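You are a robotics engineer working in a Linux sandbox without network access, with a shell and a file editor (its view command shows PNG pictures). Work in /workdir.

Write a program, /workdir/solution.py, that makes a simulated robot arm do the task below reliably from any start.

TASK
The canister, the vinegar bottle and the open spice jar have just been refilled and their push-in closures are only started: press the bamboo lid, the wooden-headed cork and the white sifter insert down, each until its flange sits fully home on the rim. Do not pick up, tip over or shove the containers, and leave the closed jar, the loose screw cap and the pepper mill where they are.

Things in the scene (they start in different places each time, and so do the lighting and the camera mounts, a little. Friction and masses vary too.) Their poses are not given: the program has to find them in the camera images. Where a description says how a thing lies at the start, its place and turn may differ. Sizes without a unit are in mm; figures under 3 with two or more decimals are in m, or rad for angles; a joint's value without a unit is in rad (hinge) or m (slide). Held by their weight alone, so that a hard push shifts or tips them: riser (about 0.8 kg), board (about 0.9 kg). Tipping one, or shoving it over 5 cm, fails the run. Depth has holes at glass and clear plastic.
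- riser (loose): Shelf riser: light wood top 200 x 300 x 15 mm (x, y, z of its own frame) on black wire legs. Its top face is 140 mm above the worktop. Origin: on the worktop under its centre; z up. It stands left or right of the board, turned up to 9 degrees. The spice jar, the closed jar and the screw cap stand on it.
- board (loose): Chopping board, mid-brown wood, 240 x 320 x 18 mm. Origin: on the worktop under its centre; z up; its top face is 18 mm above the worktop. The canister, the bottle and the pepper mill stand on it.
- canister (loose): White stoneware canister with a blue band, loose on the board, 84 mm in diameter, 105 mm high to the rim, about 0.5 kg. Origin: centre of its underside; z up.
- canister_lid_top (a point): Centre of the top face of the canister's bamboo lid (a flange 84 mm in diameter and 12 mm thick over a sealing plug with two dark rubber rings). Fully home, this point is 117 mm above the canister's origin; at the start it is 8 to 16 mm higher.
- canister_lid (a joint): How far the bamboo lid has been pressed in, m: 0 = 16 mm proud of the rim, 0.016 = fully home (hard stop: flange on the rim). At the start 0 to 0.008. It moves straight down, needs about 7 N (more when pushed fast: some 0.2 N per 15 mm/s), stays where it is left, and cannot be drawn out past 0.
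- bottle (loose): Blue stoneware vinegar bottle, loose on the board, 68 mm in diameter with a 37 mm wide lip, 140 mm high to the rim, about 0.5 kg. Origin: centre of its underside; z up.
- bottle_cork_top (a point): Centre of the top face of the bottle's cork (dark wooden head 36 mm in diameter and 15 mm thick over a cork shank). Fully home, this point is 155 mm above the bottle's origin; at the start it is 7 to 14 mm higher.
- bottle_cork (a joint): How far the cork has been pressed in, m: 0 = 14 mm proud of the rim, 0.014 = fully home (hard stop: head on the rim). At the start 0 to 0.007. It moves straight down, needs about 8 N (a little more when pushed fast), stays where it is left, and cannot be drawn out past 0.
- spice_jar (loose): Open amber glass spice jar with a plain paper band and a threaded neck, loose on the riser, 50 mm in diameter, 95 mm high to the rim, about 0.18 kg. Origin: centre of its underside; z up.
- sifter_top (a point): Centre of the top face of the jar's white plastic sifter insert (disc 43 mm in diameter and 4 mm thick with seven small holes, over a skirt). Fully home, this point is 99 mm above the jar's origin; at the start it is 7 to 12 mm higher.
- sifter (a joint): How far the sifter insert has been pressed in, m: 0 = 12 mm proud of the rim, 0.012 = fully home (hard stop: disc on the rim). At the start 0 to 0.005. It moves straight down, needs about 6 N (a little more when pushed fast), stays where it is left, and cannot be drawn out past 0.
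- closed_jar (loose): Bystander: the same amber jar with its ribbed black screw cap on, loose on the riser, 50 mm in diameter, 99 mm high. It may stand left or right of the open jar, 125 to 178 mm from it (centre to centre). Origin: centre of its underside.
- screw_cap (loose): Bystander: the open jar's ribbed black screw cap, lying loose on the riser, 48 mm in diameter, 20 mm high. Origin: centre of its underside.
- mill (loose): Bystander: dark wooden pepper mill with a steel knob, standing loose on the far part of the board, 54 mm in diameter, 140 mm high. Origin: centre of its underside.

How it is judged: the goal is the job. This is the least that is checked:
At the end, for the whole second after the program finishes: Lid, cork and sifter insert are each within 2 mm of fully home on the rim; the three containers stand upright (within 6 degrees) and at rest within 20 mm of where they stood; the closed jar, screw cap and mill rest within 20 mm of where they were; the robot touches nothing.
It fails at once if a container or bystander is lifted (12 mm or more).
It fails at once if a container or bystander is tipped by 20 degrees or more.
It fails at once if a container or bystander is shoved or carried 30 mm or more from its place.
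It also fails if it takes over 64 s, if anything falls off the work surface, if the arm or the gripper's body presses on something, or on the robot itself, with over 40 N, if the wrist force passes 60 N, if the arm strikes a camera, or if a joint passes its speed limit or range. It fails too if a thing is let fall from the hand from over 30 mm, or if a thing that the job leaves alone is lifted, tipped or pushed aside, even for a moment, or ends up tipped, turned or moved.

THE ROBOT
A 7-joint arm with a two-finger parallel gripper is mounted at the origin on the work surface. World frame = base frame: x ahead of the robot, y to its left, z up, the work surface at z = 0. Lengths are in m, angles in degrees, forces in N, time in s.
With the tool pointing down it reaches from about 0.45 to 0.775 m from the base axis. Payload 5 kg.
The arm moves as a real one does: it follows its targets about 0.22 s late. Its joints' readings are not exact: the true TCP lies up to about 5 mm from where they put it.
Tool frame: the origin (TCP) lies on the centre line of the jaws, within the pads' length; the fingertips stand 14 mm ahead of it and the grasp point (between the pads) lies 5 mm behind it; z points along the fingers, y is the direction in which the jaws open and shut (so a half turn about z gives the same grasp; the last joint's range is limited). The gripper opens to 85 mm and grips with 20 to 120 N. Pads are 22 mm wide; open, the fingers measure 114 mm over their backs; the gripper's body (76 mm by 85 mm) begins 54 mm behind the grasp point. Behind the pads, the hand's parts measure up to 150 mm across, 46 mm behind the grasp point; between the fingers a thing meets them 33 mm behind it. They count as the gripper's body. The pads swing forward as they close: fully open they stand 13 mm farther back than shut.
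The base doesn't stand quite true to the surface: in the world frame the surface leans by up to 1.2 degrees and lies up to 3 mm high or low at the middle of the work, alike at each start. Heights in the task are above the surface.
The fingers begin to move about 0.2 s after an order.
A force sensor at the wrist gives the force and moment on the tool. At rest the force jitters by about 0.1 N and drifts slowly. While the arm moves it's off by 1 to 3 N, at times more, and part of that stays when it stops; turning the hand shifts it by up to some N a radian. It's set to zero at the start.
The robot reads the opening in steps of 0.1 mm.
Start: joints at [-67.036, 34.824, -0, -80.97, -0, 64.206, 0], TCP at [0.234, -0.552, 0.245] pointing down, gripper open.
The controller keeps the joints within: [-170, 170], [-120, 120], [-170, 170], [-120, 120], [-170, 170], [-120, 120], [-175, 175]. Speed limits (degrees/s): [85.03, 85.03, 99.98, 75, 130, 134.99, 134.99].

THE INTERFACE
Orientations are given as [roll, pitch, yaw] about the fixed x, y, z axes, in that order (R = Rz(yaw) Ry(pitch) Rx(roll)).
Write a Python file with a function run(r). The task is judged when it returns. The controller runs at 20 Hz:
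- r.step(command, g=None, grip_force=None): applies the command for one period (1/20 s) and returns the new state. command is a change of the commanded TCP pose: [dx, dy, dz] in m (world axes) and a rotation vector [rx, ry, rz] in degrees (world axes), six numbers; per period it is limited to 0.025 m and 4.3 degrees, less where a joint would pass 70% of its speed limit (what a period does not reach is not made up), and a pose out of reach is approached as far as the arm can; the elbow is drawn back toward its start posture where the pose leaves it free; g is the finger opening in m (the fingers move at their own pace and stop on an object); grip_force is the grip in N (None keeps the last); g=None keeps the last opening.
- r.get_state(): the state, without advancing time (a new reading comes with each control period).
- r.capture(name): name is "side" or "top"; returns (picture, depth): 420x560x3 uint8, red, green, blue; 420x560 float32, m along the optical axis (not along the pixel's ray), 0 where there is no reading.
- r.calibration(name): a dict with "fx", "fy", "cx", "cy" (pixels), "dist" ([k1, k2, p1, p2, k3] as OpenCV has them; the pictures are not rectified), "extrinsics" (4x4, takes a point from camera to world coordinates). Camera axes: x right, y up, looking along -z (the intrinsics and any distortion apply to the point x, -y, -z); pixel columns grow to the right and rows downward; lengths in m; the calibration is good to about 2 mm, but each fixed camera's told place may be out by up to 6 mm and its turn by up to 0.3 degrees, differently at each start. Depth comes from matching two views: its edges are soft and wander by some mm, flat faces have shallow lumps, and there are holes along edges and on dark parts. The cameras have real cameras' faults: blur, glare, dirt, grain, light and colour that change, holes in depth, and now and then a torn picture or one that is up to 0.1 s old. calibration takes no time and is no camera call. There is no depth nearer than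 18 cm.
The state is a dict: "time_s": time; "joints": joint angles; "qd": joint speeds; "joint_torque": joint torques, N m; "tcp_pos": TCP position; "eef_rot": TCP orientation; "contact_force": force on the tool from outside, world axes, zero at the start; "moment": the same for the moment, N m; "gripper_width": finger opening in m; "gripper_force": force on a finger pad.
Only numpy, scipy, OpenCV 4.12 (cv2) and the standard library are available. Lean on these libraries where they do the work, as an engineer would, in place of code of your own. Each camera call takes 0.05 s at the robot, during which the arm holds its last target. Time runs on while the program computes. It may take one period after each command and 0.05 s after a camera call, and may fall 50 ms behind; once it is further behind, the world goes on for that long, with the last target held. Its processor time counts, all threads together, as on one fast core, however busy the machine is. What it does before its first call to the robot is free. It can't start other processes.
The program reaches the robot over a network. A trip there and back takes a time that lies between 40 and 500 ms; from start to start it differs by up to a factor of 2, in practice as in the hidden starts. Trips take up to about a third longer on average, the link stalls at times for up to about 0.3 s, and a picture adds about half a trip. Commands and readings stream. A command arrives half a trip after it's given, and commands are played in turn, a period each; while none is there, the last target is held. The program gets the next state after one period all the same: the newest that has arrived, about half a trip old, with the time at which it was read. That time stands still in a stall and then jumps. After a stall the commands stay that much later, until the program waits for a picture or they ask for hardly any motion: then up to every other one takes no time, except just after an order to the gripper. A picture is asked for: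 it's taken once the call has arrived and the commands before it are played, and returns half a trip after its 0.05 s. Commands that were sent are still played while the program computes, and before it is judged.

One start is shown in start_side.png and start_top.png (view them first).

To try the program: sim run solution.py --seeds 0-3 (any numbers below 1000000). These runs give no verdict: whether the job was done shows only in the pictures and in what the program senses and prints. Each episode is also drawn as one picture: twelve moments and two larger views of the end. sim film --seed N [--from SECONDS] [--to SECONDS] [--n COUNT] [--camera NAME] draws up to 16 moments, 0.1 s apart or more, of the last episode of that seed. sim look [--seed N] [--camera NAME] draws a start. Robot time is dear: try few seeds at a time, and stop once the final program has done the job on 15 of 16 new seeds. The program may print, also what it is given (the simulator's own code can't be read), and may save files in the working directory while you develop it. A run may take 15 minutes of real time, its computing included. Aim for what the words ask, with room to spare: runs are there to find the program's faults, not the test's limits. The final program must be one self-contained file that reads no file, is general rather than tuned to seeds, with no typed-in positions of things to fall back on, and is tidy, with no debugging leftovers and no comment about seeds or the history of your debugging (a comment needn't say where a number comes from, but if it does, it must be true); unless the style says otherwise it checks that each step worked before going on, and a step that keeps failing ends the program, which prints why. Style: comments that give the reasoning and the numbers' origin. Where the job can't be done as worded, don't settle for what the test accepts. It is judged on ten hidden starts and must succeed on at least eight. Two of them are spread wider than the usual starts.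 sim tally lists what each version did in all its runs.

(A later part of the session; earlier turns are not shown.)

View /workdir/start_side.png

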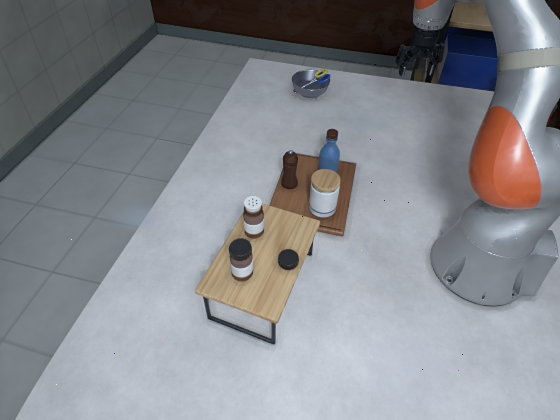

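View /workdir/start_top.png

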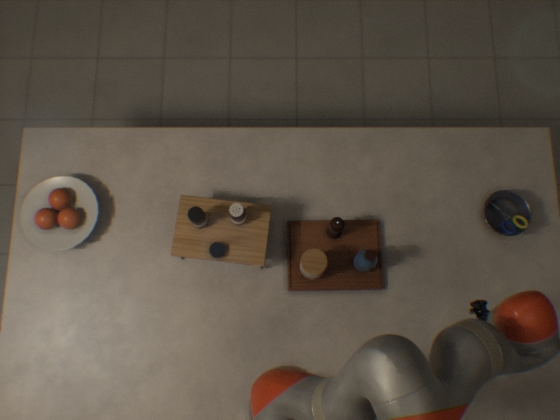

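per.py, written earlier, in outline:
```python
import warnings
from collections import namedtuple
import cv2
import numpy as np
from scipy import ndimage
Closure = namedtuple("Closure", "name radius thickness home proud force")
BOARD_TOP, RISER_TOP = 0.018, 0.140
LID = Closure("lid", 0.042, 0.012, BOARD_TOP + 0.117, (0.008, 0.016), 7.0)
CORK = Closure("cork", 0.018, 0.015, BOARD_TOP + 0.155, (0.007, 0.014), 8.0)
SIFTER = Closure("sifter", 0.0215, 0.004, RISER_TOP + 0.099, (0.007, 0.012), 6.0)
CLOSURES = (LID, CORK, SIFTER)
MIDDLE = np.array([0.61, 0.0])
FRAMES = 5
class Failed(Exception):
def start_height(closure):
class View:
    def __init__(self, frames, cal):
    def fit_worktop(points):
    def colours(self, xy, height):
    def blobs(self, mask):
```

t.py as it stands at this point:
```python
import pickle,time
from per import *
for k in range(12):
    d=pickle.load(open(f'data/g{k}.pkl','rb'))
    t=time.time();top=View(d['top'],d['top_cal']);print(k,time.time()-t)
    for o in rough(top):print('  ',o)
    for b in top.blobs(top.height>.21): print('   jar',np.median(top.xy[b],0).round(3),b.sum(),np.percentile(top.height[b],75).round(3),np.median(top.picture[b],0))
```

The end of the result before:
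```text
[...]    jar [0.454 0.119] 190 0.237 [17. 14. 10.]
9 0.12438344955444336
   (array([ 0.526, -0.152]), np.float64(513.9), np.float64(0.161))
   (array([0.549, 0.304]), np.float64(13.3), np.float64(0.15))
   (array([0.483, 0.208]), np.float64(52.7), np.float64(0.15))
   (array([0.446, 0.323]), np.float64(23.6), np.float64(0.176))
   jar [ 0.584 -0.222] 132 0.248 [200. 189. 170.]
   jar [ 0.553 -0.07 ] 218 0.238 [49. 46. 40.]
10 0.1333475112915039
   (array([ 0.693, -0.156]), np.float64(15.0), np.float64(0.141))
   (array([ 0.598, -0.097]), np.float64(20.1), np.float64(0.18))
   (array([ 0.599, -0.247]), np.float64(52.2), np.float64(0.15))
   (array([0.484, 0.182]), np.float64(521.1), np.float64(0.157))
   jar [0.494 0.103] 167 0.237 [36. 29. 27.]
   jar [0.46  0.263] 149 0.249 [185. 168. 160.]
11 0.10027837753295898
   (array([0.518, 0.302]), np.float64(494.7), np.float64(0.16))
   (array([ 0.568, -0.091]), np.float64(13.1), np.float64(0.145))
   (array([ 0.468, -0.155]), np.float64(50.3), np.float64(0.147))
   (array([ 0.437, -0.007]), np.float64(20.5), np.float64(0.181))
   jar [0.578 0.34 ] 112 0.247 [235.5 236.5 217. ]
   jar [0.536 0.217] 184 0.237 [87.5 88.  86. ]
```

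```bash
cd /workdir; python3 - <<'E'
s=open('per.py').read()
s=s[:s.index('def rough')]
s+='''
def disc(radius):
    size = 2 * int(round(radius)) + 1
    return cv2.getStructuringElement(cv2.MORPH_ELLIPSE, (size, size))


def find_by_height(top):
    pixel = (top.origin[2] - RISER_TOP) / top.K[0, 0]
    nearest = ndimage.distance_transform_edt(np.isnan(top.height), return_distances=False, return_indices=True)
    height = np.where(top.in_work[tuple(nearest)], top.height[tuple(nearest)], 0)
    tall = (height > 0.12).astype(np.uint8)
    riser = cv2.morphologyEx(tall, cv2.MORPH_OPEN, disc(0.065 / pixel))
    jars = top.blobs(top.height > 0.215)
    jars=sorted(jars,key=np.sum)[-2:]
    sifter = max(jars, key=lambda b: np.median(top.picture[b]))
    near_riser = cv2.dilate(riser, disc(0.035 / pixel)) > 0
    for j in jars: near_riser |= cv2.dilate(j.astype(np.uint8), disc(0.025 / pixel)) > 0
    rest=np.where(near_riser,0,height)
    def best(mask):
        return max(top.blobs(mask),key=np.sum)
    lid = best(cv2.morphologyEx(((rest>0.125)&(rest<0.17)).astype(np.uint8), cv2.MORPH_OPEN, disc(0.025 / pixel))>0)
    cork = best(rest>0.165)
    return {c:np.median(top.xy[b],0) for c,b in ((LID,lid),(CORK,cork),(SIFTER,sifter))}


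def fit_outline(view, closure, guess, dbg=None):
    step, reach = 0.001, 0.020
    half = int((closure.radius + reach) / step) + 4
    axis = np.arange(-half, half + 1) * step
    grid = guess + np.dstack(np.meshgrid(axis, axis))
    patch = np.log(np.maximum(view.colours(grid, start_height(closure)), 0) + 15)
    patch = cv2.GaussianBlur(patch, (0, 0), 1.0)
    gx, gy = cv2.Sobel(patch, cv2.CV_32F, 1, 0), cv2.Sobel(patch, cv2.CV_32F, 0, 1)
    n = int(reach / step)
    score = np.zeros((2 * n + 1, 2 * n + 1), np.float32)
    away = (guess-view.origin[:2])/(view.origin[2]-start_height(closure))
    for a in np.linspace(0, 2 * np.pi, 48, endpoint=False):
        u = np.array([np.cos(a), np.sin(a)])
        edge = np.linalg.norm(gx * u[0] + gy * u[1], axis=-1)
        across = np.linalg.norm(-gx * u[1] + gy * u[0], axis=-1)
        edge = np.sqrt(np.maximum(edge-across,0)).astype(np.float32)
        p = closure.radius * u
        score += cv2.getRectSubPix(edge, score.shape, tuple(half + p / step))
        if u@away<0:
            score += cv2.getRectSubPix(edge, score.shape, tuple(half + (p-away*closure.thickness) / step))
        else:
            score += cv2.getRectSubPix(edge, score.shape, tuple(half + p / step))
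    row, col = np.unravel_index(score.argmax(), score.shape)
    if dbg is not None:
        im=view.colours(grid, start_height(closure));im=np.clip(im/np.percentile(im,98)*255,0,255).astype('u1')
        s=160/im.shape[0];im=cv2.resize(im,(160,160))[...,::-1].copy()
        for a in np.linspace(0,6.28,16):
            cv2.circle(im,(int((half+col-n+.5+closure.radius/step*np.cos(a))*s),int((half+row-n+.5+closure.radius/step*np.sin(a))*s)),1,(0,255,0),-1)
        dbg.append(im)
    return guess + (np.array([col, row]) - n) * step, score.max()/96
'''
open('per.py','w').write(s)
E
cat > t.py <<'E'
import pickle,time
from per import *
np.set_printoptions(precision=1,suppress=True,floatmode='fixed')
rows=[]
for k in range(12):
    d=pickle.load(open(f'data/g{k}.pkl','rb'))
    top=View(d['top'],d['top_cal']);side=View(d['side'],d['side_cal'])
    t=time.time();g=find_by_height(top);dbg=[];s=f'{k:2d}'
    for c in CLOSURES:
        a,sa=fit_outline(top,c,g[c],dbg);b,sb=fit_outline(side,c,a,dbg)
        s+=f' | {c.name} {(a-g[c])*1e3} {(b-a)*1e3} {sa:.2f} {sb:.2f}'
    print(s,round(time.time()-t,2));rows.append(np.hstack(dbg))
cv2.imwrite('pics/f.png',np.vstack([np.hstack(rows[2*i:2*i+2]) for i in range(6)]))
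E
python3 t.py
```

View /workdir/pics/f.png

```text
 0 | lid [2.0 2.0] [ 4.0 -5.0] 0.87 0.87 | cork [4.0 4.0] [ 1.0 -3.0] 0.63 0.75 | sifter [0.0 1.0] [ 3.0 -8.0] 1.19 0.78 0.23
 1 | lid [4.0 0.0] [-2.0 12.0] 0.96 0.88 | cork [ 4.0 -3.0] [ 0.0 11.0] 0.49 1.07 | sifter [ 2.0 -1.0] [-4.0  7.0] 1.11 1.13 0.22
 2 | lid [5.0 7.0] [3.0 3.0] 0.81 1.38 | cork [ 4.0 -1.0] [ 4.0 10.0] 0.52 1.00 | sifter [1.0 1.0] [4.0 4.0] 1.14 0.63 0.21
 3 | lid [5.0 4.0] [1.0 2.0] 0.71 1.19 | cork [7.0 4.0] [1.0 5.0] 0.52 0.95 | sifter [ 1.0 -5.0] [3.0 3.0] 1.24 0.90 0.21
 4 | lid [ 6.0 -3.0] [5.0 3.0] 0.53 0.97 | cork [ 2.0 -3.0] [ 2.0 10.0] 0.56 0.95 | sifter [ 3.0 -1.0] [2.0 3.0] 1.37 1.05 0.22
 5 | lid [6.0 0.0] [1.0 4.0] 1.03 0.66 | cork [ 1.0 -1.0] [1.0 6.0] 0.75 0.92 | sifter [1.0 0.0] [1.0 3.0] 1.19 1.13 0.21
 6 | lid [ 5.0 -1.0] [-2.0  4.0] 0.94 0.88 | cork [2.0 2.0] [-1.0  6.0] 0.52 0.67 | sifter [ 1.0 -1.0] [2.0 9.0] 1.03 1.11 0.22
 7 | lid [4.0 6.0] [2.0 6.0] 0.76 1.22 | cork [3.0 0.0] [2.0 4.0] 0.77 1.09 | sifter [ 0.0 -1.0] [3.0 3.0] 1.26 0.66 0.21
 8 | lid [ 4.0 -5.0] [ 0.0 -7.0] 1.05 1.12 | cork [ 3.0 -3.0] [ 0.0 -3.0] 0.71 1.09 | sifter [ 3.0 -2.0] [-2.0 -4.0] 1.30 0.97 0.21
 9 | lid [2.0 4.0] [-7.0  8.0] 0.78 0.78 | cork [7.0 5.0] [-8.0  8.0] 0.70 0.98 | sifter [1.0 0.0] [-6.0 14.0] 1.21 0.53 0.21
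10 | lid [ 4.0 -3.0] [8.0 3.0] 0.93 0.63 | cork [-2.0 -4.0] [7.0 5.0] 0.66 0.70 | sifter [1.0 0.0] [7.0 4.0] 1.22 1.15 0.21
11 | lid [ 5.0 -4.0] [17.0  0.0] 0.55 0.91 | cork [6.0 5.0] [16.0 -1.0] 0.60 0.78 | sifter [2.0 2.0] [15.0  2.0] 1.11 1.24 0.21
```

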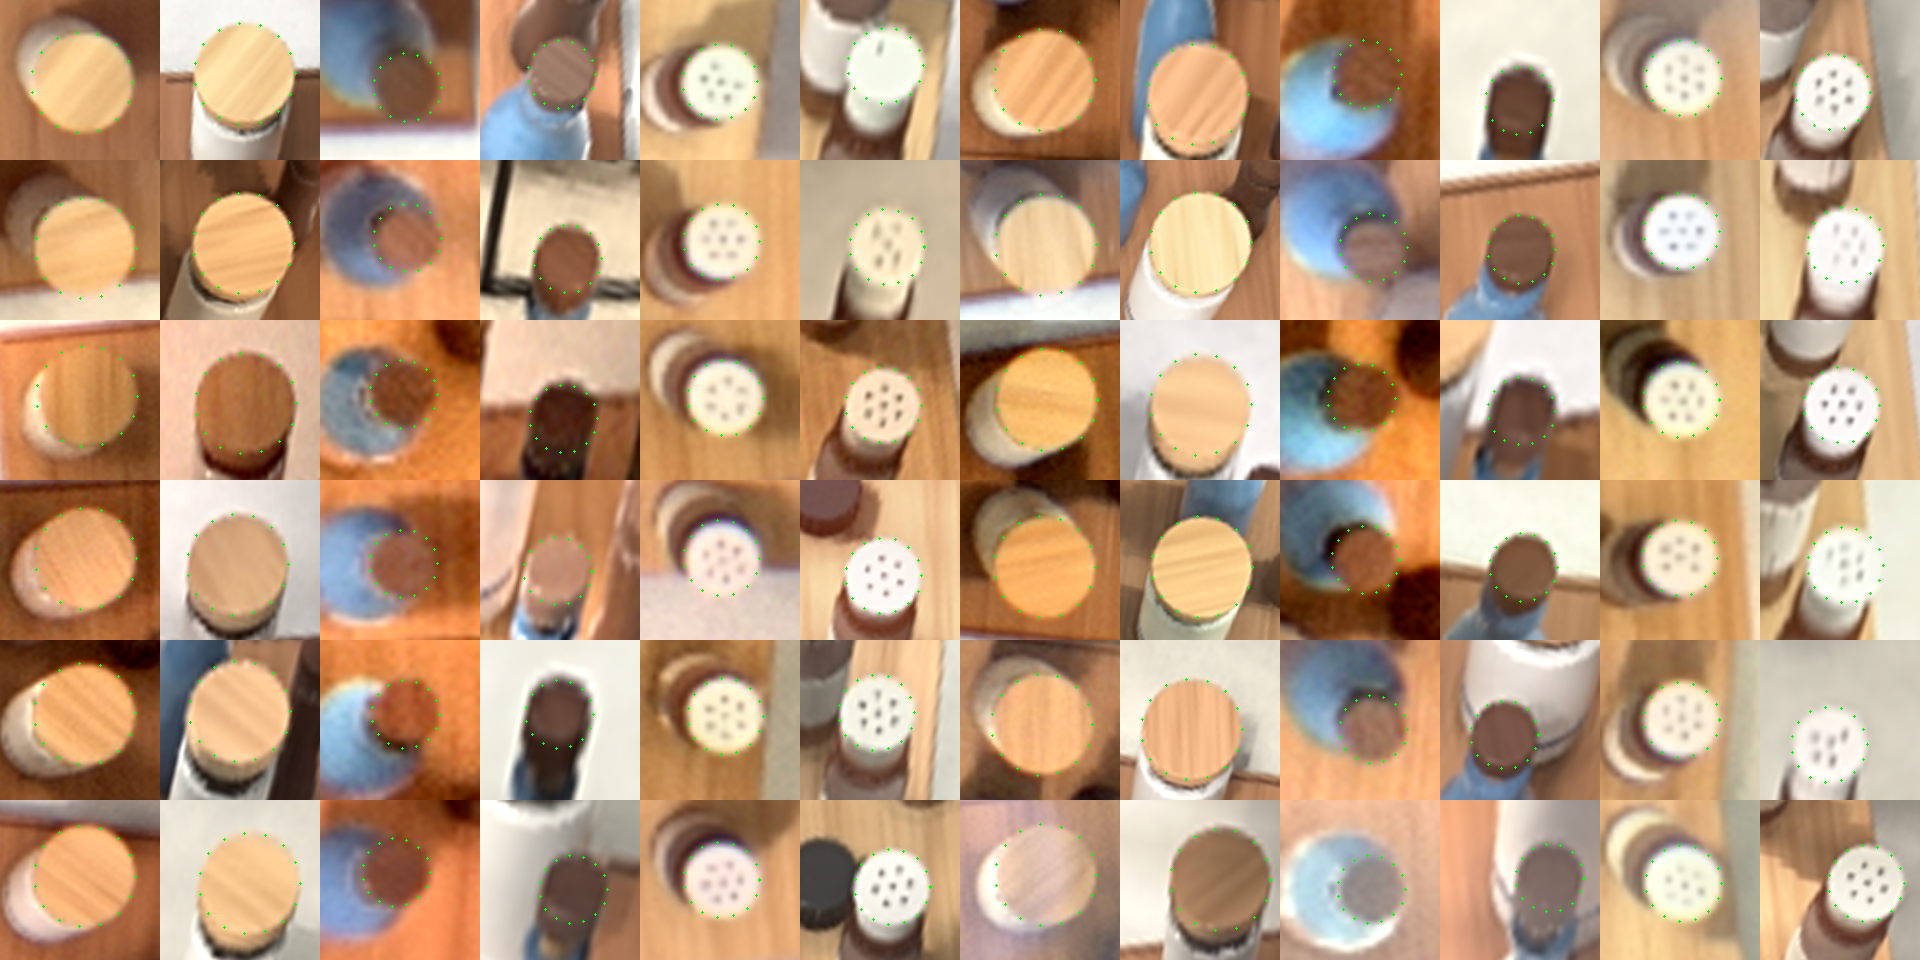

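```bash
cd /workdir; (cat per.py; cat <<'E'

from scipy.spatial.transform import Rotation as Rot
import pickle
def run(r):
    s=r.get_state();log=[]
    cmd=np.array(s['tcp_pos'])
    r.step(np.zeros(6),g=0.0,grip_force=60)
    top=View([r.capture('top') for _ in range(5)],r.calibration('top'))
    side=View([r.capture('side') for _ in range(5)],r.calibration('side'))
    g=find_by_height(top);T={}
    for c in CLOSURES:
        a,_=fit_outline(top,c,g[c]);b,_=fit_outline(side,c,a);T[c]=(a+b)/2
    slope=(top.slope+side.slope)/2
    def step(p,dy=0,tag=0):
        nonlocal cmd,s
        s=r.step([*(p-cmd),0,0,dy]);cmd=p.copy()
        log.append([tag,s['time_s'],*cmd,*s['tcp_pos'],*s['contact_force'],*s['moment'],s['gripper_width'],*s['eef_rot']])
    def move(p,dur,dy=0):
        n=int(dur*20);u=(1-np.cos(np.linspace(0,np.pi,n+1)))/2;p0=cmd.copy();p=np.array(p)
        for i in range(n): step(p0+(p-p0)*u[i+1],dy*(u[i+1]-u[i]))
    move([.3,-.52,.31],1,-23)
    move([.55,-.2,.31],2)
    for k,c in enumerate(CLOSURES):
        z=c.home+(T[c]-MIDDLE)@slope+.014
        move([*T[c],.31],2);move([*T[c],z+.028],1.2)
        for _ in range(12):step(cmd,tag=k+1)
        f0=s['contact_force'][2]
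        print(c.name,T[c],z,cmd-s['tcp_pos'],s['eef_rot'],s['contact_force'])
        while s['contact_force'][2]-f0<15 and cmd[2]>z-.012: step(cmd-[0,0,.0002],tag=k+1)
        for _ in range(16):step(cmd,tag=k+1)
        for _ in range(16):step(cmd+[0,0,.0004],tag=k+1)
        move([*T[c],.31],1.2)
    np.save('/workdir/data/log.npy',log)
E
) > exp.py; sim run exp.py --seeds 11; python3 -c "
import numpy as np
np.set_printoptions(precision=2,suppress=True,linewidth=200,threshold=100000)
L=np.load('data/log.npy')
for k in (1,2,3):
  A=L[L[:,0]==k]
  B=np.c_[A[:,1],A[:,4]*1e3,A[:,7]*1e3,(A[:,2:5]-A[:,5:8])*1e3,A[:,8:14],A[:,14]*1e3]
  print(B[:-50:6]);print(B[-50::2])
"; ls pics
```

```text
seed 11: ran (49.07 s, 0.31 s of it while the program computed)
  peaks (forces smoothed over 0.04 s; joint_speed as a share of its limit): {'wrist_N': 35.95, 'joint_speed': 0.51}
  printed:
    lid [ 0.48064406 -0.15860078] 0.14869354625096784 [ 3.64134941e-06  5.13694722e-07 -1.47055190e-04] [ 1.79998723e+02  1.10900018e-03 -9.00361385e+01] [-0.15394912 -0.61059539  0.33480714]
    cork [ 0.45641793 -0.00518544] 0.18865957956600654 [ 9.11629130e-06 -5.66550937e-07 -1.03972146e-04] [ 1.79998817e+02  4.27787259e-04 -9.00356775e+01] [-0.0191175  -0.45108905  0.27485161]
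    sifter [0.5873536  0.34186722] 0.2570307328773878 [ 1.45998923e-05  1.66985532e-06 -2.83884639e-05] [ 1.79999578e+02  2.63301020e-04 -9.00361137e+01] [-0.36043819 -0.19819239  0.00522219]
seed 11 drawn, picture: /workdir/pics/film_13_11.png
1 run
[[  8.66 176.69 194.34  -0.18   0.06 -17.65   0.13   0.11   0.04  -0.    -0.    -0.     0.  ]
 [  8.96 176.69 178.23   0.02  -0.01  -1.54  -0.46  -0.34  -0.08   0.    -0.    -0.01   0.  ]
 [  9.26 176.49 176.78   0.     0.    -0.29  -0.07  -0.2    0.32  -0.    -0.     0.     0.  ]
 [  9.56 175.29 176.44  -0.     0.    -1.14  -0.23  -0.28   0.19   0.    -0.01   0.     0.  ]
 [  9.86 174.09 175.36  -0.     0.    -1.26  -0.45   0.18   0.56  -0.01  -0.    -0.     0.  ]
 [ 10.16 172.89 174.16  -0.     0.    -1.27  -0.4    0.03   0.74   0.    -0.    -0.01   0.  ]
 [ 10.46 171.69 172.96   0.     0.    -1.27  -0.07   0.22   0.48   0.    -0.01   0.     0.  ]
 [ 10.76 170.49 171.76  -0.     0.    -1.27  -0.08  -0.09   0.24   0.    -0.    -0.     0.  ]
 [ 11.06 169.29 170.56  -0.     0.    -1.27  -0.06  -0.44   0.2    0.    -0.01  -0.     0.  ]
 [ 11.36 168.09 169.36   0.     0.    -1.27   0.02  -0.11   0.35   0.01  -0.01   0.     0.  ]
 [ 11.66 166.89 168.16   0.     0.    -1.27   0.04  -0.22   0.01   0.    -0.     0.     0.  ]
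 [ 11.96 165.69 166.96   0.     0.    -1.27   0.03  -0.26   0.35  -0.    -0.     0.     0.  ]
 [ 12.26 164.49 165.76   0.     0.    -1.27   0.03  -0.37   0.27   0.    -0.     0.     0.  ]
 [ 12.56 163.29 164.56   0.     0.    -1.27  -0.    -0.1    0.22  -0.    -0.01  -0.     0.  ]
 [ 12.86 162.09 163.36   0.     0.    -1.27  -0.14   0.     0.19   0.    -0.     0.     0.  ]
 [ 13.16 160.89 162.16   0.     0.    -1.27  -0.15   0.14   0.05  -0.    -0.     0.     0.  ]
 [ 13.46 159.69 161.12  -0.03   0.    -1.42  -1.67   0.86   7.06   0.18   0.35   0.     0.  ]
 [ 13.76 158.49 159.92  -0.03  -0.01  -1.43  -1.75   0.74   7.23   0.2    0.37  -0.     0.  ]
 [ 14.06 157.29 158.71  -0.02  -0.02  -1.42  -2.01   1.03   7.15   0.23   0.37  -0.     0.  ]
 [ 14.36 156.09 157.51  -0.01  -0.02  -1.42  -1.87   1.37   7.26   0.26   0.39   0.01   0.  ]
 [ 14.66 154.89 156.31  -0.01  -0.03  -1.41  -1.87   1.02   7.38   0.28   0.4   -0.     0.  ]
 [ 14.96 153.69 155.11  -0.    -0.04  -1.41  -1.7    1.41   7.72   0.3    0.4    0.01   0.  ]
 [ 15.26 152.49 153.9    0.    -0.05  -1.41  -2.1    1.42   7.74   0.33   0.41  -0.01   0.  ]
 [ 15.56 151.29 152.7    0.    -0.06  -1.41  -2.01   1.39   7.46   0.36   0.42   0.     0.  ]]
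[[ 15.71 150.69 152.1    0.01  -0.06  -1.41  -1.91   1.58   7.5    0.37   0.43  -0.     0.  ]
 [ 15.81 150.29 151.7    0.01  -0.07  -1.41  -1.82   1.31   7.53   0.38   0.43   0.01   0.  ]
 [ 15.91 149.89 151.3    0.01  -0.07  -1.41  -1.98   1.49   7.46   0.39   0.43   0.     0.  ]
 [ 16.01 149.49 150.9    0.01  -0.07  -1.4   -1.91   1.55   7.53   0.39   0.43  -0.     0.  ]
 [ 16.11 149.09 150.5    0.01  -0.07  -1.4   -1.95   1.74   7.36   0.41   0.44   0.     0.  ]
 [ 16.21 148.69 150.1    0.01  -0.08  -1.4   -1.86   1.61   7.45   0.42   0.44  -0.     0.  ]
 [ 16.31 148.29 149.7    0.02  -0.08  -1.4   -1.86   1.73   7.47   0.42   0.44  -0.     0.  ]
 [ 16.41 147.89 149.29   0.02  -0.08  -1.4   -1.86   1.92   7.45   0.43   0.44   0.     0.  ]
 [ 16.51 147.49 148.96  -0.    -0.08  -1.46  -3.23   2.02  13.15   0.54   0.7    0.     0.  ]
 [ 16.61 147.29 148.69  -0.04  -0.08  -1.4   -4.48   2.6   19.28   0.67   1.    -0.     0.  ]
 [ 16.71 147.29 148.43  -0.07  -0.07  -1.13  -5.88   3.41  25.74   0.78   1.3   -0.01   0.  ]
 [ 16.81 147.29 148.21  -0.11  -0.06  -0.92  -7.13   3.83  30.79   0.88   1.55  -0.01   0.  ]
 [ 16.91 147.29 148.1   -0.13  -0.06  -0.81  -7.47   3.99  33.27   0.93   1.69  -0.     0.  ]
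 [ 17.01 147.29 148.06  -0.14  -0.06  -0.77  -7.81   4.1   34.19   0.95   1.75  -0.01   0.  ]
 [ 17.11 147.29 148.04  -0.15  -0.06  -0.75  -8.     4.2   34.57   0.96   1.77  -0.01   0.  ]
 [ 17.21 147.29 148.04  -0.15  -0.06  -0.74  -7.98   4.07  34.75   0.96   1.78  -0.     0.  ]
 [ 17.31 147.29 148.03  -0.15  -0.05  -0.74  -8.01   3.92  34.81   0.97   1.79  -0.01   0.  ]
 [ 17.41 147.69 148.03  -0.15  -0.05  -0.34  -8.     4.12  35.01   0.96   1.79  -0.     0.  ]
 [ 17.51 148.49 148.03  -0.15  -0.06   0.46  -8.16   4.09  34.81   0.96   1.78  -0.01   0.  ]
 [ 17.61 149.29 148.08  -0.16  -0.04   1.21  -6.04   3.14  27.79   0.76   1.38   0.     0.  ]
 [ 17.71 150.09 148.28  -0.1   -0.05   1.81  -3.91   2.31  17.17   0.58   0.89  -0.     0.  ]
 [ 17.81 150.89 148.72  -0.05  -0.05   2.17  -1.52   1.45   7.33   0.37   0.4    0.     0.  ]
 [ 17.91 151.69 149.25  -0.01  -0.02   2.45  -0.07   0.     0.17  -0.    -0.     0.     0.  ]
 [ 18.01 152.49 149.98   0.    -0.     2.51  -0.    -0.41   0.04   0.01  -0.01   0.01   0.  ]
 [ 18.11 153.29 150.77   0.01   0.     2.53  -0.28  -0.34   0.02   0.    -0.    -0.01   0.  ]]
[[ 22.61 216.66 229.08  -0.11   0.   -12.42  -0.34  -0.21  -0.16  -0.    -0.    -0.     0.  ]
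 [ 22.91 216.66 217.74   0.02  -0.01  -1.08  -0.09  -0.26   0.29   0.01  -0.     0.     0.  ]
 [ 23.21 216.46 216.73   0.01  -0.    -0.27  -0.12  -0.31   0.19   0.01  -0.01  -0.     0.  ]
 [ 23.51 215.26 216.4    0.     0.    -1.14  -0.3   -0.15   0.11   0.    -0.01  -0.     0.  ]
 [ 23.81 214.06 215.32   0.01  -0.    -1.26  -0.26   0.01   0.04   0.    -0.    -0.     0.  ]
 [ 24.11 212.86 214.13   0.01   0.    -1.27  -0.28  -0.03   0.23   0.01  -0.    -0.     0.  ]
 [ 24.41 211.66 212.93   0.01   0.    -1.27  -0.33   0.06   0.03  -0.     0.    -0.     0.  ]
 [ 24.71 210.46 211.73   0.01   0.    -1.27  -0.59  -0.26   0.16   0.    -0.01  -0.     0.  ]
 [ 25.01 209.26 210.53   0.01   0.    -1.27  -0.28  -0.37  -0.12   0.    -0.01  -0.01   0.  ]
 [ 25.31 208.06 209.33   0.01  -0.    -1.27  -0.25  -0.7    0.16   0.01  -0.    -0.     0.  ]
 [ 25.61 206.86 208.13   0.01   0.    -1.27  -0.31  -0.48   0.2   -0.    -0.    -0.     0.  ]
 [ 25.91 205.66 206.93   0.01   0.01  -1.27  -0.12  -0.32   0.49   0.    -0.     0.     0.  ]
 [ 26.21 204.46 205.73   0.01  -0.    -1.27  -0.27  -0.14   0.5    0.    -0.    -0.01   0.  ]
 [ 26.51 203.26 204.53   0.01   0.    -1.27  -0.28  -0.26   0.36   0.01  -0.01   0.     0.  ]
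 [ 26.81 202.06 203.33   0.01   0.    -1.27  -0.2   -0.25   0.07   0.    -0.    -0.     0.  ]
 [ 27.11 200.86 202.13   0.01   0.    -1.27  -0.26  -0.08   0.21   0.    -0.    -0.     0.  ]
 [ 27.41 199.66 201.1   -0.06  -0.01  -1.44  -1.56   0.06   8.35   0.08   0.35   0.     0.  ]
 [ 27.71 198.46 199.9   -0.06  -0.02  -1.44  -1.61   0.11   8.16   0.12   0.36   0.     0.  ]
 [ 28.01 197.26 198.7   -0.05  -0.03  -1.44  -1.59   0.4    8.28   0.14   0.37  -0.     0.  ]
 [ 28.31 196.06 197.5   -0.05  -0.03  -1.44  -1.9    0.44   8.66   0.16   0.37   0.     0.  ]
 [ 28.61 194.86 196.3   -0.05  -0.02  -1.44  -2.34   0.56   8.51   0.13   0.38  -0.     0.  ]
 [ 28.91 193.66 195.1   -0.04  -0.03  -1.44  -1.82   0.5    8.44   0.16   0.39  -0.     0.  ]
 [ 29.21 192.46 193.9   -0.04  -0.04  -1.44  -2.22   0.59   8.71   0.18   0.39  -0.01   0.  ]
 [ 29.51 191.26 192.69  -0.04  -0.04  -1.43  -2.11   0.63   8.74   0.2    0.4   -0.     0.  ]]
[[ 29.76 190.26 191.69  -0.04  -0.05  -1.43  -2.18   0.65   8.31   0.22   0.4   -0.     0.  ]
 [ 29.86 189.86 191.29  -0.03  -0.05  -1.43  -1.91   0.77   8.57   0.23   0.41  -0.01   0.  ]
 [ 29.96 189.46 190.89  -0.03  -0.05  -1.43  -2.17   0.88   8.6    0.23   0.41   0.01   0.  ]
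 [ 30.06 189.06 190.49  -0.03  -0.05  -1.43  -2.15   0.77   8.43   0.24   0.4   -0.01   0.  ]
 [ 30.16 188.66 190.09  -0.03  -0.05  -1.43  -2.23   0.77   8.31   0.25   0.41  -0.01   0.  ]
 [ 30.26 188.26 189.69  -0.03  -0.05  -1.43  -2.24   0.94   8.35   0.25   0.41  -0.     0.  ]
 [ 30.36 187.86 189.29  -0.03  -0.05  -1.43  -2.46   0.81   8.55   0.25   0.42  -0.01   0.  ]
 [ 30.46 187.46 188.89  -0.03  -0.06  -1.43  -2.2    0.82   9.44   0.27   0.44   0.     0.  ]
 [ 30.56 187.06 188.56  -0.07  -0.06  -1.5   -2.71   1.14  13.84   0.29   0.59  -0.01   0.  ]
 [ 30.66 186.86 188.25  -0.12  -0.07  -1.39  -3.44   1.04  17.91   0.31   0.74  -0.01   0.  ]
 [ 30.76 186.86 187.94  -0.17  -0.07  -1.08  -4.18   1.16  21.92   0.32   0.88  -0.     0.  ]
 [ 30.86 186.86 187.67  -0.21  -0.07  -0.81  -4.88   1.26  25.44   0.32   1.01  -0.01   0.  ]
 [ 30.96 186.86 187.54  -0.24  -0.07  -0.68  -4.73   1.28  27.07   0.33   1.08   0.     0.  ]
 [ 31.06 186.86 187.49  -0.26  -0.07  -0.63  -4.96   1.26  27.9    0.32   1.11  -0.01   0.  ]
 [ 31.16 186.86 187.46  -0.26  -0.07  -0.61  -5.     1.09  28.11   0.33   1.12  -0.     0.  ]
 [ 31.26 186.86 187.46  -0.27  -0.07  -0.6   -5.14   1.11  28.5    0.32   1.12   0.     0.  ]
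 [ 31.36 186.86 187.45  -0.27  -0.07  -0.59  -5.08   1.24  28.27   0.33   1.12  -0.     0.  ]
 [ 31.46 187.26 187.45  -0.27  -0.07  -0.19  -5.     1.3   28.32   0.33   1.12  -0.     0.  ]
 [ 31.56 188.06 187.45  -0.27  -0.07   0.61  -5.12   1.25  28.29   0.33   1.12   0.     0.  ]
 [ 31.66 188.86 187.5   -0.22  -0.07   1.35  -4.28   1.24  22.29   0.31   0.95  -0.     0.  ]
 [ 31.76 189.66 187.68  -0.08  -0.06   1.98  -2.54   1.06  10.86   0.27   0.56  -0.     0.  ]
 [ 31.86 190.46 188.17  -0.    -0.05   2.29  -1.55   0.82   4.67   0.21   0.32   0.01   0.  ]
 [ 31.96 191.26 188.79   0.01  -0.01   2.47   0.03  -0.13   0.36  -0.01  -0.     0.     0.  ]
 [ 32.06 192.06 189.55   0.01  -0.     2.51  -0.18   0.1    0.23  -0.    -0.01   0.     0.  ]
 [ 32.16 192.86 190.33   0.01   0.     2.53   0.04  -0.27   0.25   0.01   0.    -0.     0.  ]]
[[ 36.66 285.03 288.34   0.02   0.    -3.31  -0.09  -0.2    0.15   0.    -0.    -0.     0.  ]
 [ 36.96 285.03 285.32   0.02   0.    -0.29  -0.34  -0.35  -0.3    0.01  -0.    -0.     0.  ]
 [ 37.26 284.83 285.05   0.01   0.    -0.22  -0.33  -0.12  -0.16   0.01  -0.    -0.     0.  ]
 [ 37.56 283.63 284.77   0.01  -0.    -1.14  -0.29  -0.11   0.03   0.01  -0.01  -0.01   0.  ]
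 [ 37.86 282.43 283.69   0.01   0.    -1.26  -0.39   0.09   0.25   0.01  -0.01   0.     0.  ]
 [ 38.16 281.23 282.5    0.01   0.    -1.27  -0.42  -0.06   0.2    0.    -0.01  -0.01   0.  ]
 [ 38.46 280.03 281.3    0.01   0.    -1.27  -0.5   -0.02   0.2    0.01  -0.    -0.     0.  ]
 [ 38.76 278.83 280.1    0.02   0.    -1.27  -0.37  -0.15   0.35   0.01  -0.    -0.     0.  ]
 [ 39.06 277.63 278.9    0.01   0.    -1.27  -0.34  -0.16   0.44   0.01  -0.01  -0.01   0.  ]
 [ 39.36 276.43 277.7    0.01   0.    -1.27  -0.45   0.09   0.52   0.01  -0.01  -0.     0.  ]
 [ 39.66 275.23 276.5    0.01   0.    -1.27  -0.37  -0.09   0.55   0.01  -0.    -0.01   0.  ]
 [ 39.96 274.03 275.3    0.02   0.    -1.27  -0.49  -0.06   0.38   0.01  -0.01  -0.01   0.  ]
 [ 40.26 272.83 274.1    0.01   0.    -1.27  -0.09   0.06   0.08   0.01  -0.    -0.01   0.  ]
 [ 40.56 271.63 272.9    0.01   0.    -1.27  -0.1    0.06   0.15   0.01  -0.     0.     0.  ]
 [ 40.86 270.43 271.7    0.02   0.    -1.27  -0.15  -0.18   0.21   0.01  -0.01  -0.01   0.  ]
 [ 41.16 269.23 270.5    0.01   0.    -1.27  -0.14  -0.34   0.27   0.    -0.01   0.01   0.  ]
 [ 41.46 268.03 269.3    0.02   0.    -1.27   0.1   -0.36   0.33   0.    -0.     0.     0.  ]
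 [ 41.76 266.83 268.1    0.02   0.    -1.27  -0.03  -0.25   0.21   0.01  -0.    -0.01   0.  ]
 [ 42.06 265.63 266.9    0.01   0.01  -1.27  -0.12   0.13   0.45   0.    -0.    -0.     0.  ]
 [ 42.36 264.43 266.    -0.06  -0.05  -1.57  -0.84  -0.55   6.44  -0.05   0.17  -0.     0.  ]
 [ 42.66 263.23 264.8   -0.05  -0.06  -1.57  -1.01  -0.5    6.42  -0.03   0.19  -0.     0.  ]
 [ 42.96 262.03 263.6   -0.05  -0.06  -1.57  -1.04  -0.54   6.45  -0.02   0.2    0.     0.  ]
 [ 43.26 260.83 262.4   -0.04  -0.07  -1.57  -1.19  -0.64   6.24   0.01   0.21  -0.     0.  ]
 [ 43.56 259.63 261.2   -0.04  -0.08  -1.57  -1.29  -0.62   6.23   0.02   0.22  -0.     0.  ]
 [ 43.86 258.43 260.    -0.03  -0.08  -1.57  -1.34  -0.19   6.2    0.03   0.23  -0.     0.  ]]
[[ 44.01 257.83 259.4   -0.03  -0.09  -1.57  -1.29  -0.16   6.34   0.05   0.24  -0.     0.  ]
 [ 44.11 257.43 259.    -0.03  -0.09  -1.57  -1.36   0.16   6.21   0.05   0.25  -0.     0.  ]
 [ 44.21 257.03 258.6   -0.03  -0.09  -1.57  -1.21  -0.07   6.21   0.06   0.25  -0.01   0.  ]
 [ 44.31 256.63 258.2   -0.03  -0.09  -1.57  -1.44  -0.28   6.71   0.06   0.25  -0.     0.  ]
 [ 44.41 256.23 257.8   -0.02  -0.1   -1.57  -1.75   0.05   6.44   0.07   0.26  -0.     0.  ]
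 [ 44.51 255.83 257.46  -0.04  -0.11  -1.63  -1.86  -0.26   8.56   0.04   0.32  -0.     0.  ]
 [ 44.61 255.43 257.16  -0.07  -0.13  -1.73  -2.19  -0.22  10.8    0.02   0.37  -0.     0.  ]
 [ 44.71 255.03 256.85  -0.09  -0.14  -1.82  -2.26  -0.4   12.53  -0.02   0.44  -0.     0.  ]
 [ 44.81 254.63 256.55  -0.12  -0.16  -1.92  -2.26  -0.44  14.34  -0.04   0.5   -0.     0.  ]
 [ 44.91 254.43 256.25  -0.14  -0.17  -1.81  -2.6   -0.81  16.32  -0.08   0.56  -0.01   0.  ]
 [ 45.01 254.43 255.94  -0.17  -0.18  -1.51  -3.09  -1.22  18.39  -0.11   0.62  -0.01   0.  ]
 [ 45.11 254.43 255.68  -0.19  -0.19  -1.25  -3.26  -1.08  20.09  -0.15   0.67  -0.01   0.  ]
 [ 45.21 254.43 255.56  -0.2   -0.2   -1.13  -3.49  -1.23  20.72  -0.16   0.7   -0.01   0.  ]
 [ 45.31 254.43 255.5   -0.21  -0.2   -1.07  -3.43  -1.35  21.08  -0.17   0.72  -0.     0.  ]
 [ 45.41 254.43 255.48  -0.21  -0.21  -1.05  -3.43  -1.33  21.19  -0.18   0.71  -0.     0.  ]
 [ 45.51 254.43 255.47  -0.21  -0.21  -1.04  -3.42  -1.32  21.36  -0.18   0.72   0.     0.  ]
 [ 45.61 254.43 255.47  -0.21  -0.21  -1.04  -3.45  -1.42  21.2   -0.18   0.72  -0.     0.  ]
 [ 45.71 254.83 255.47  -0.21  -0.2   -0.64  -3.35  -1.58  21.26  -0.18   0.72  -0.     0.  ]
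 [ 45.81 255.63 255.47  -0.21  -0.21   0.16  -3.45  -1.23  21.24  -0.18   0.73  -0.01   0.  ]
 [ 45.91 256.43 255.52  -0.18  -0.19   0.91  -3.15  -1.17  18.41  -0.14   0.68  -0.01   0.  ]
 [ 46.01 257.23 255.65  -0.1   -0.15   1.58  -2.27  -0.44  10.03  -0.01   0.46  -0.01   0.  ]
 [ 46.11 258.03 256.02  -0.04  -0.11   2.01  -1.76  -0.13   6.99   0.05   0.34   0.     0.  ]
 [ 46.21 258.83 256.59  -0.01  -0.08   2.24  -0.89  -0.15   3.37   0.08   0.18  -0.     0.  ]
 [ 46.31 259.63 257.19   0.02  -0.04   2.44  -0.21  -0.32   0.13   0.02  -0.    -0.     0.  ]
 [ 46.41 260.43 257.91   0.02   0.     2.52  -0.23  -0.48  -0.25   0.01   0.    -0.     0.  ]]
all_side.png
all_top.png
f.png
film_13_11.png
h.png
v0.png
v1.png
```

View /workdir/pics/film_13_11.png

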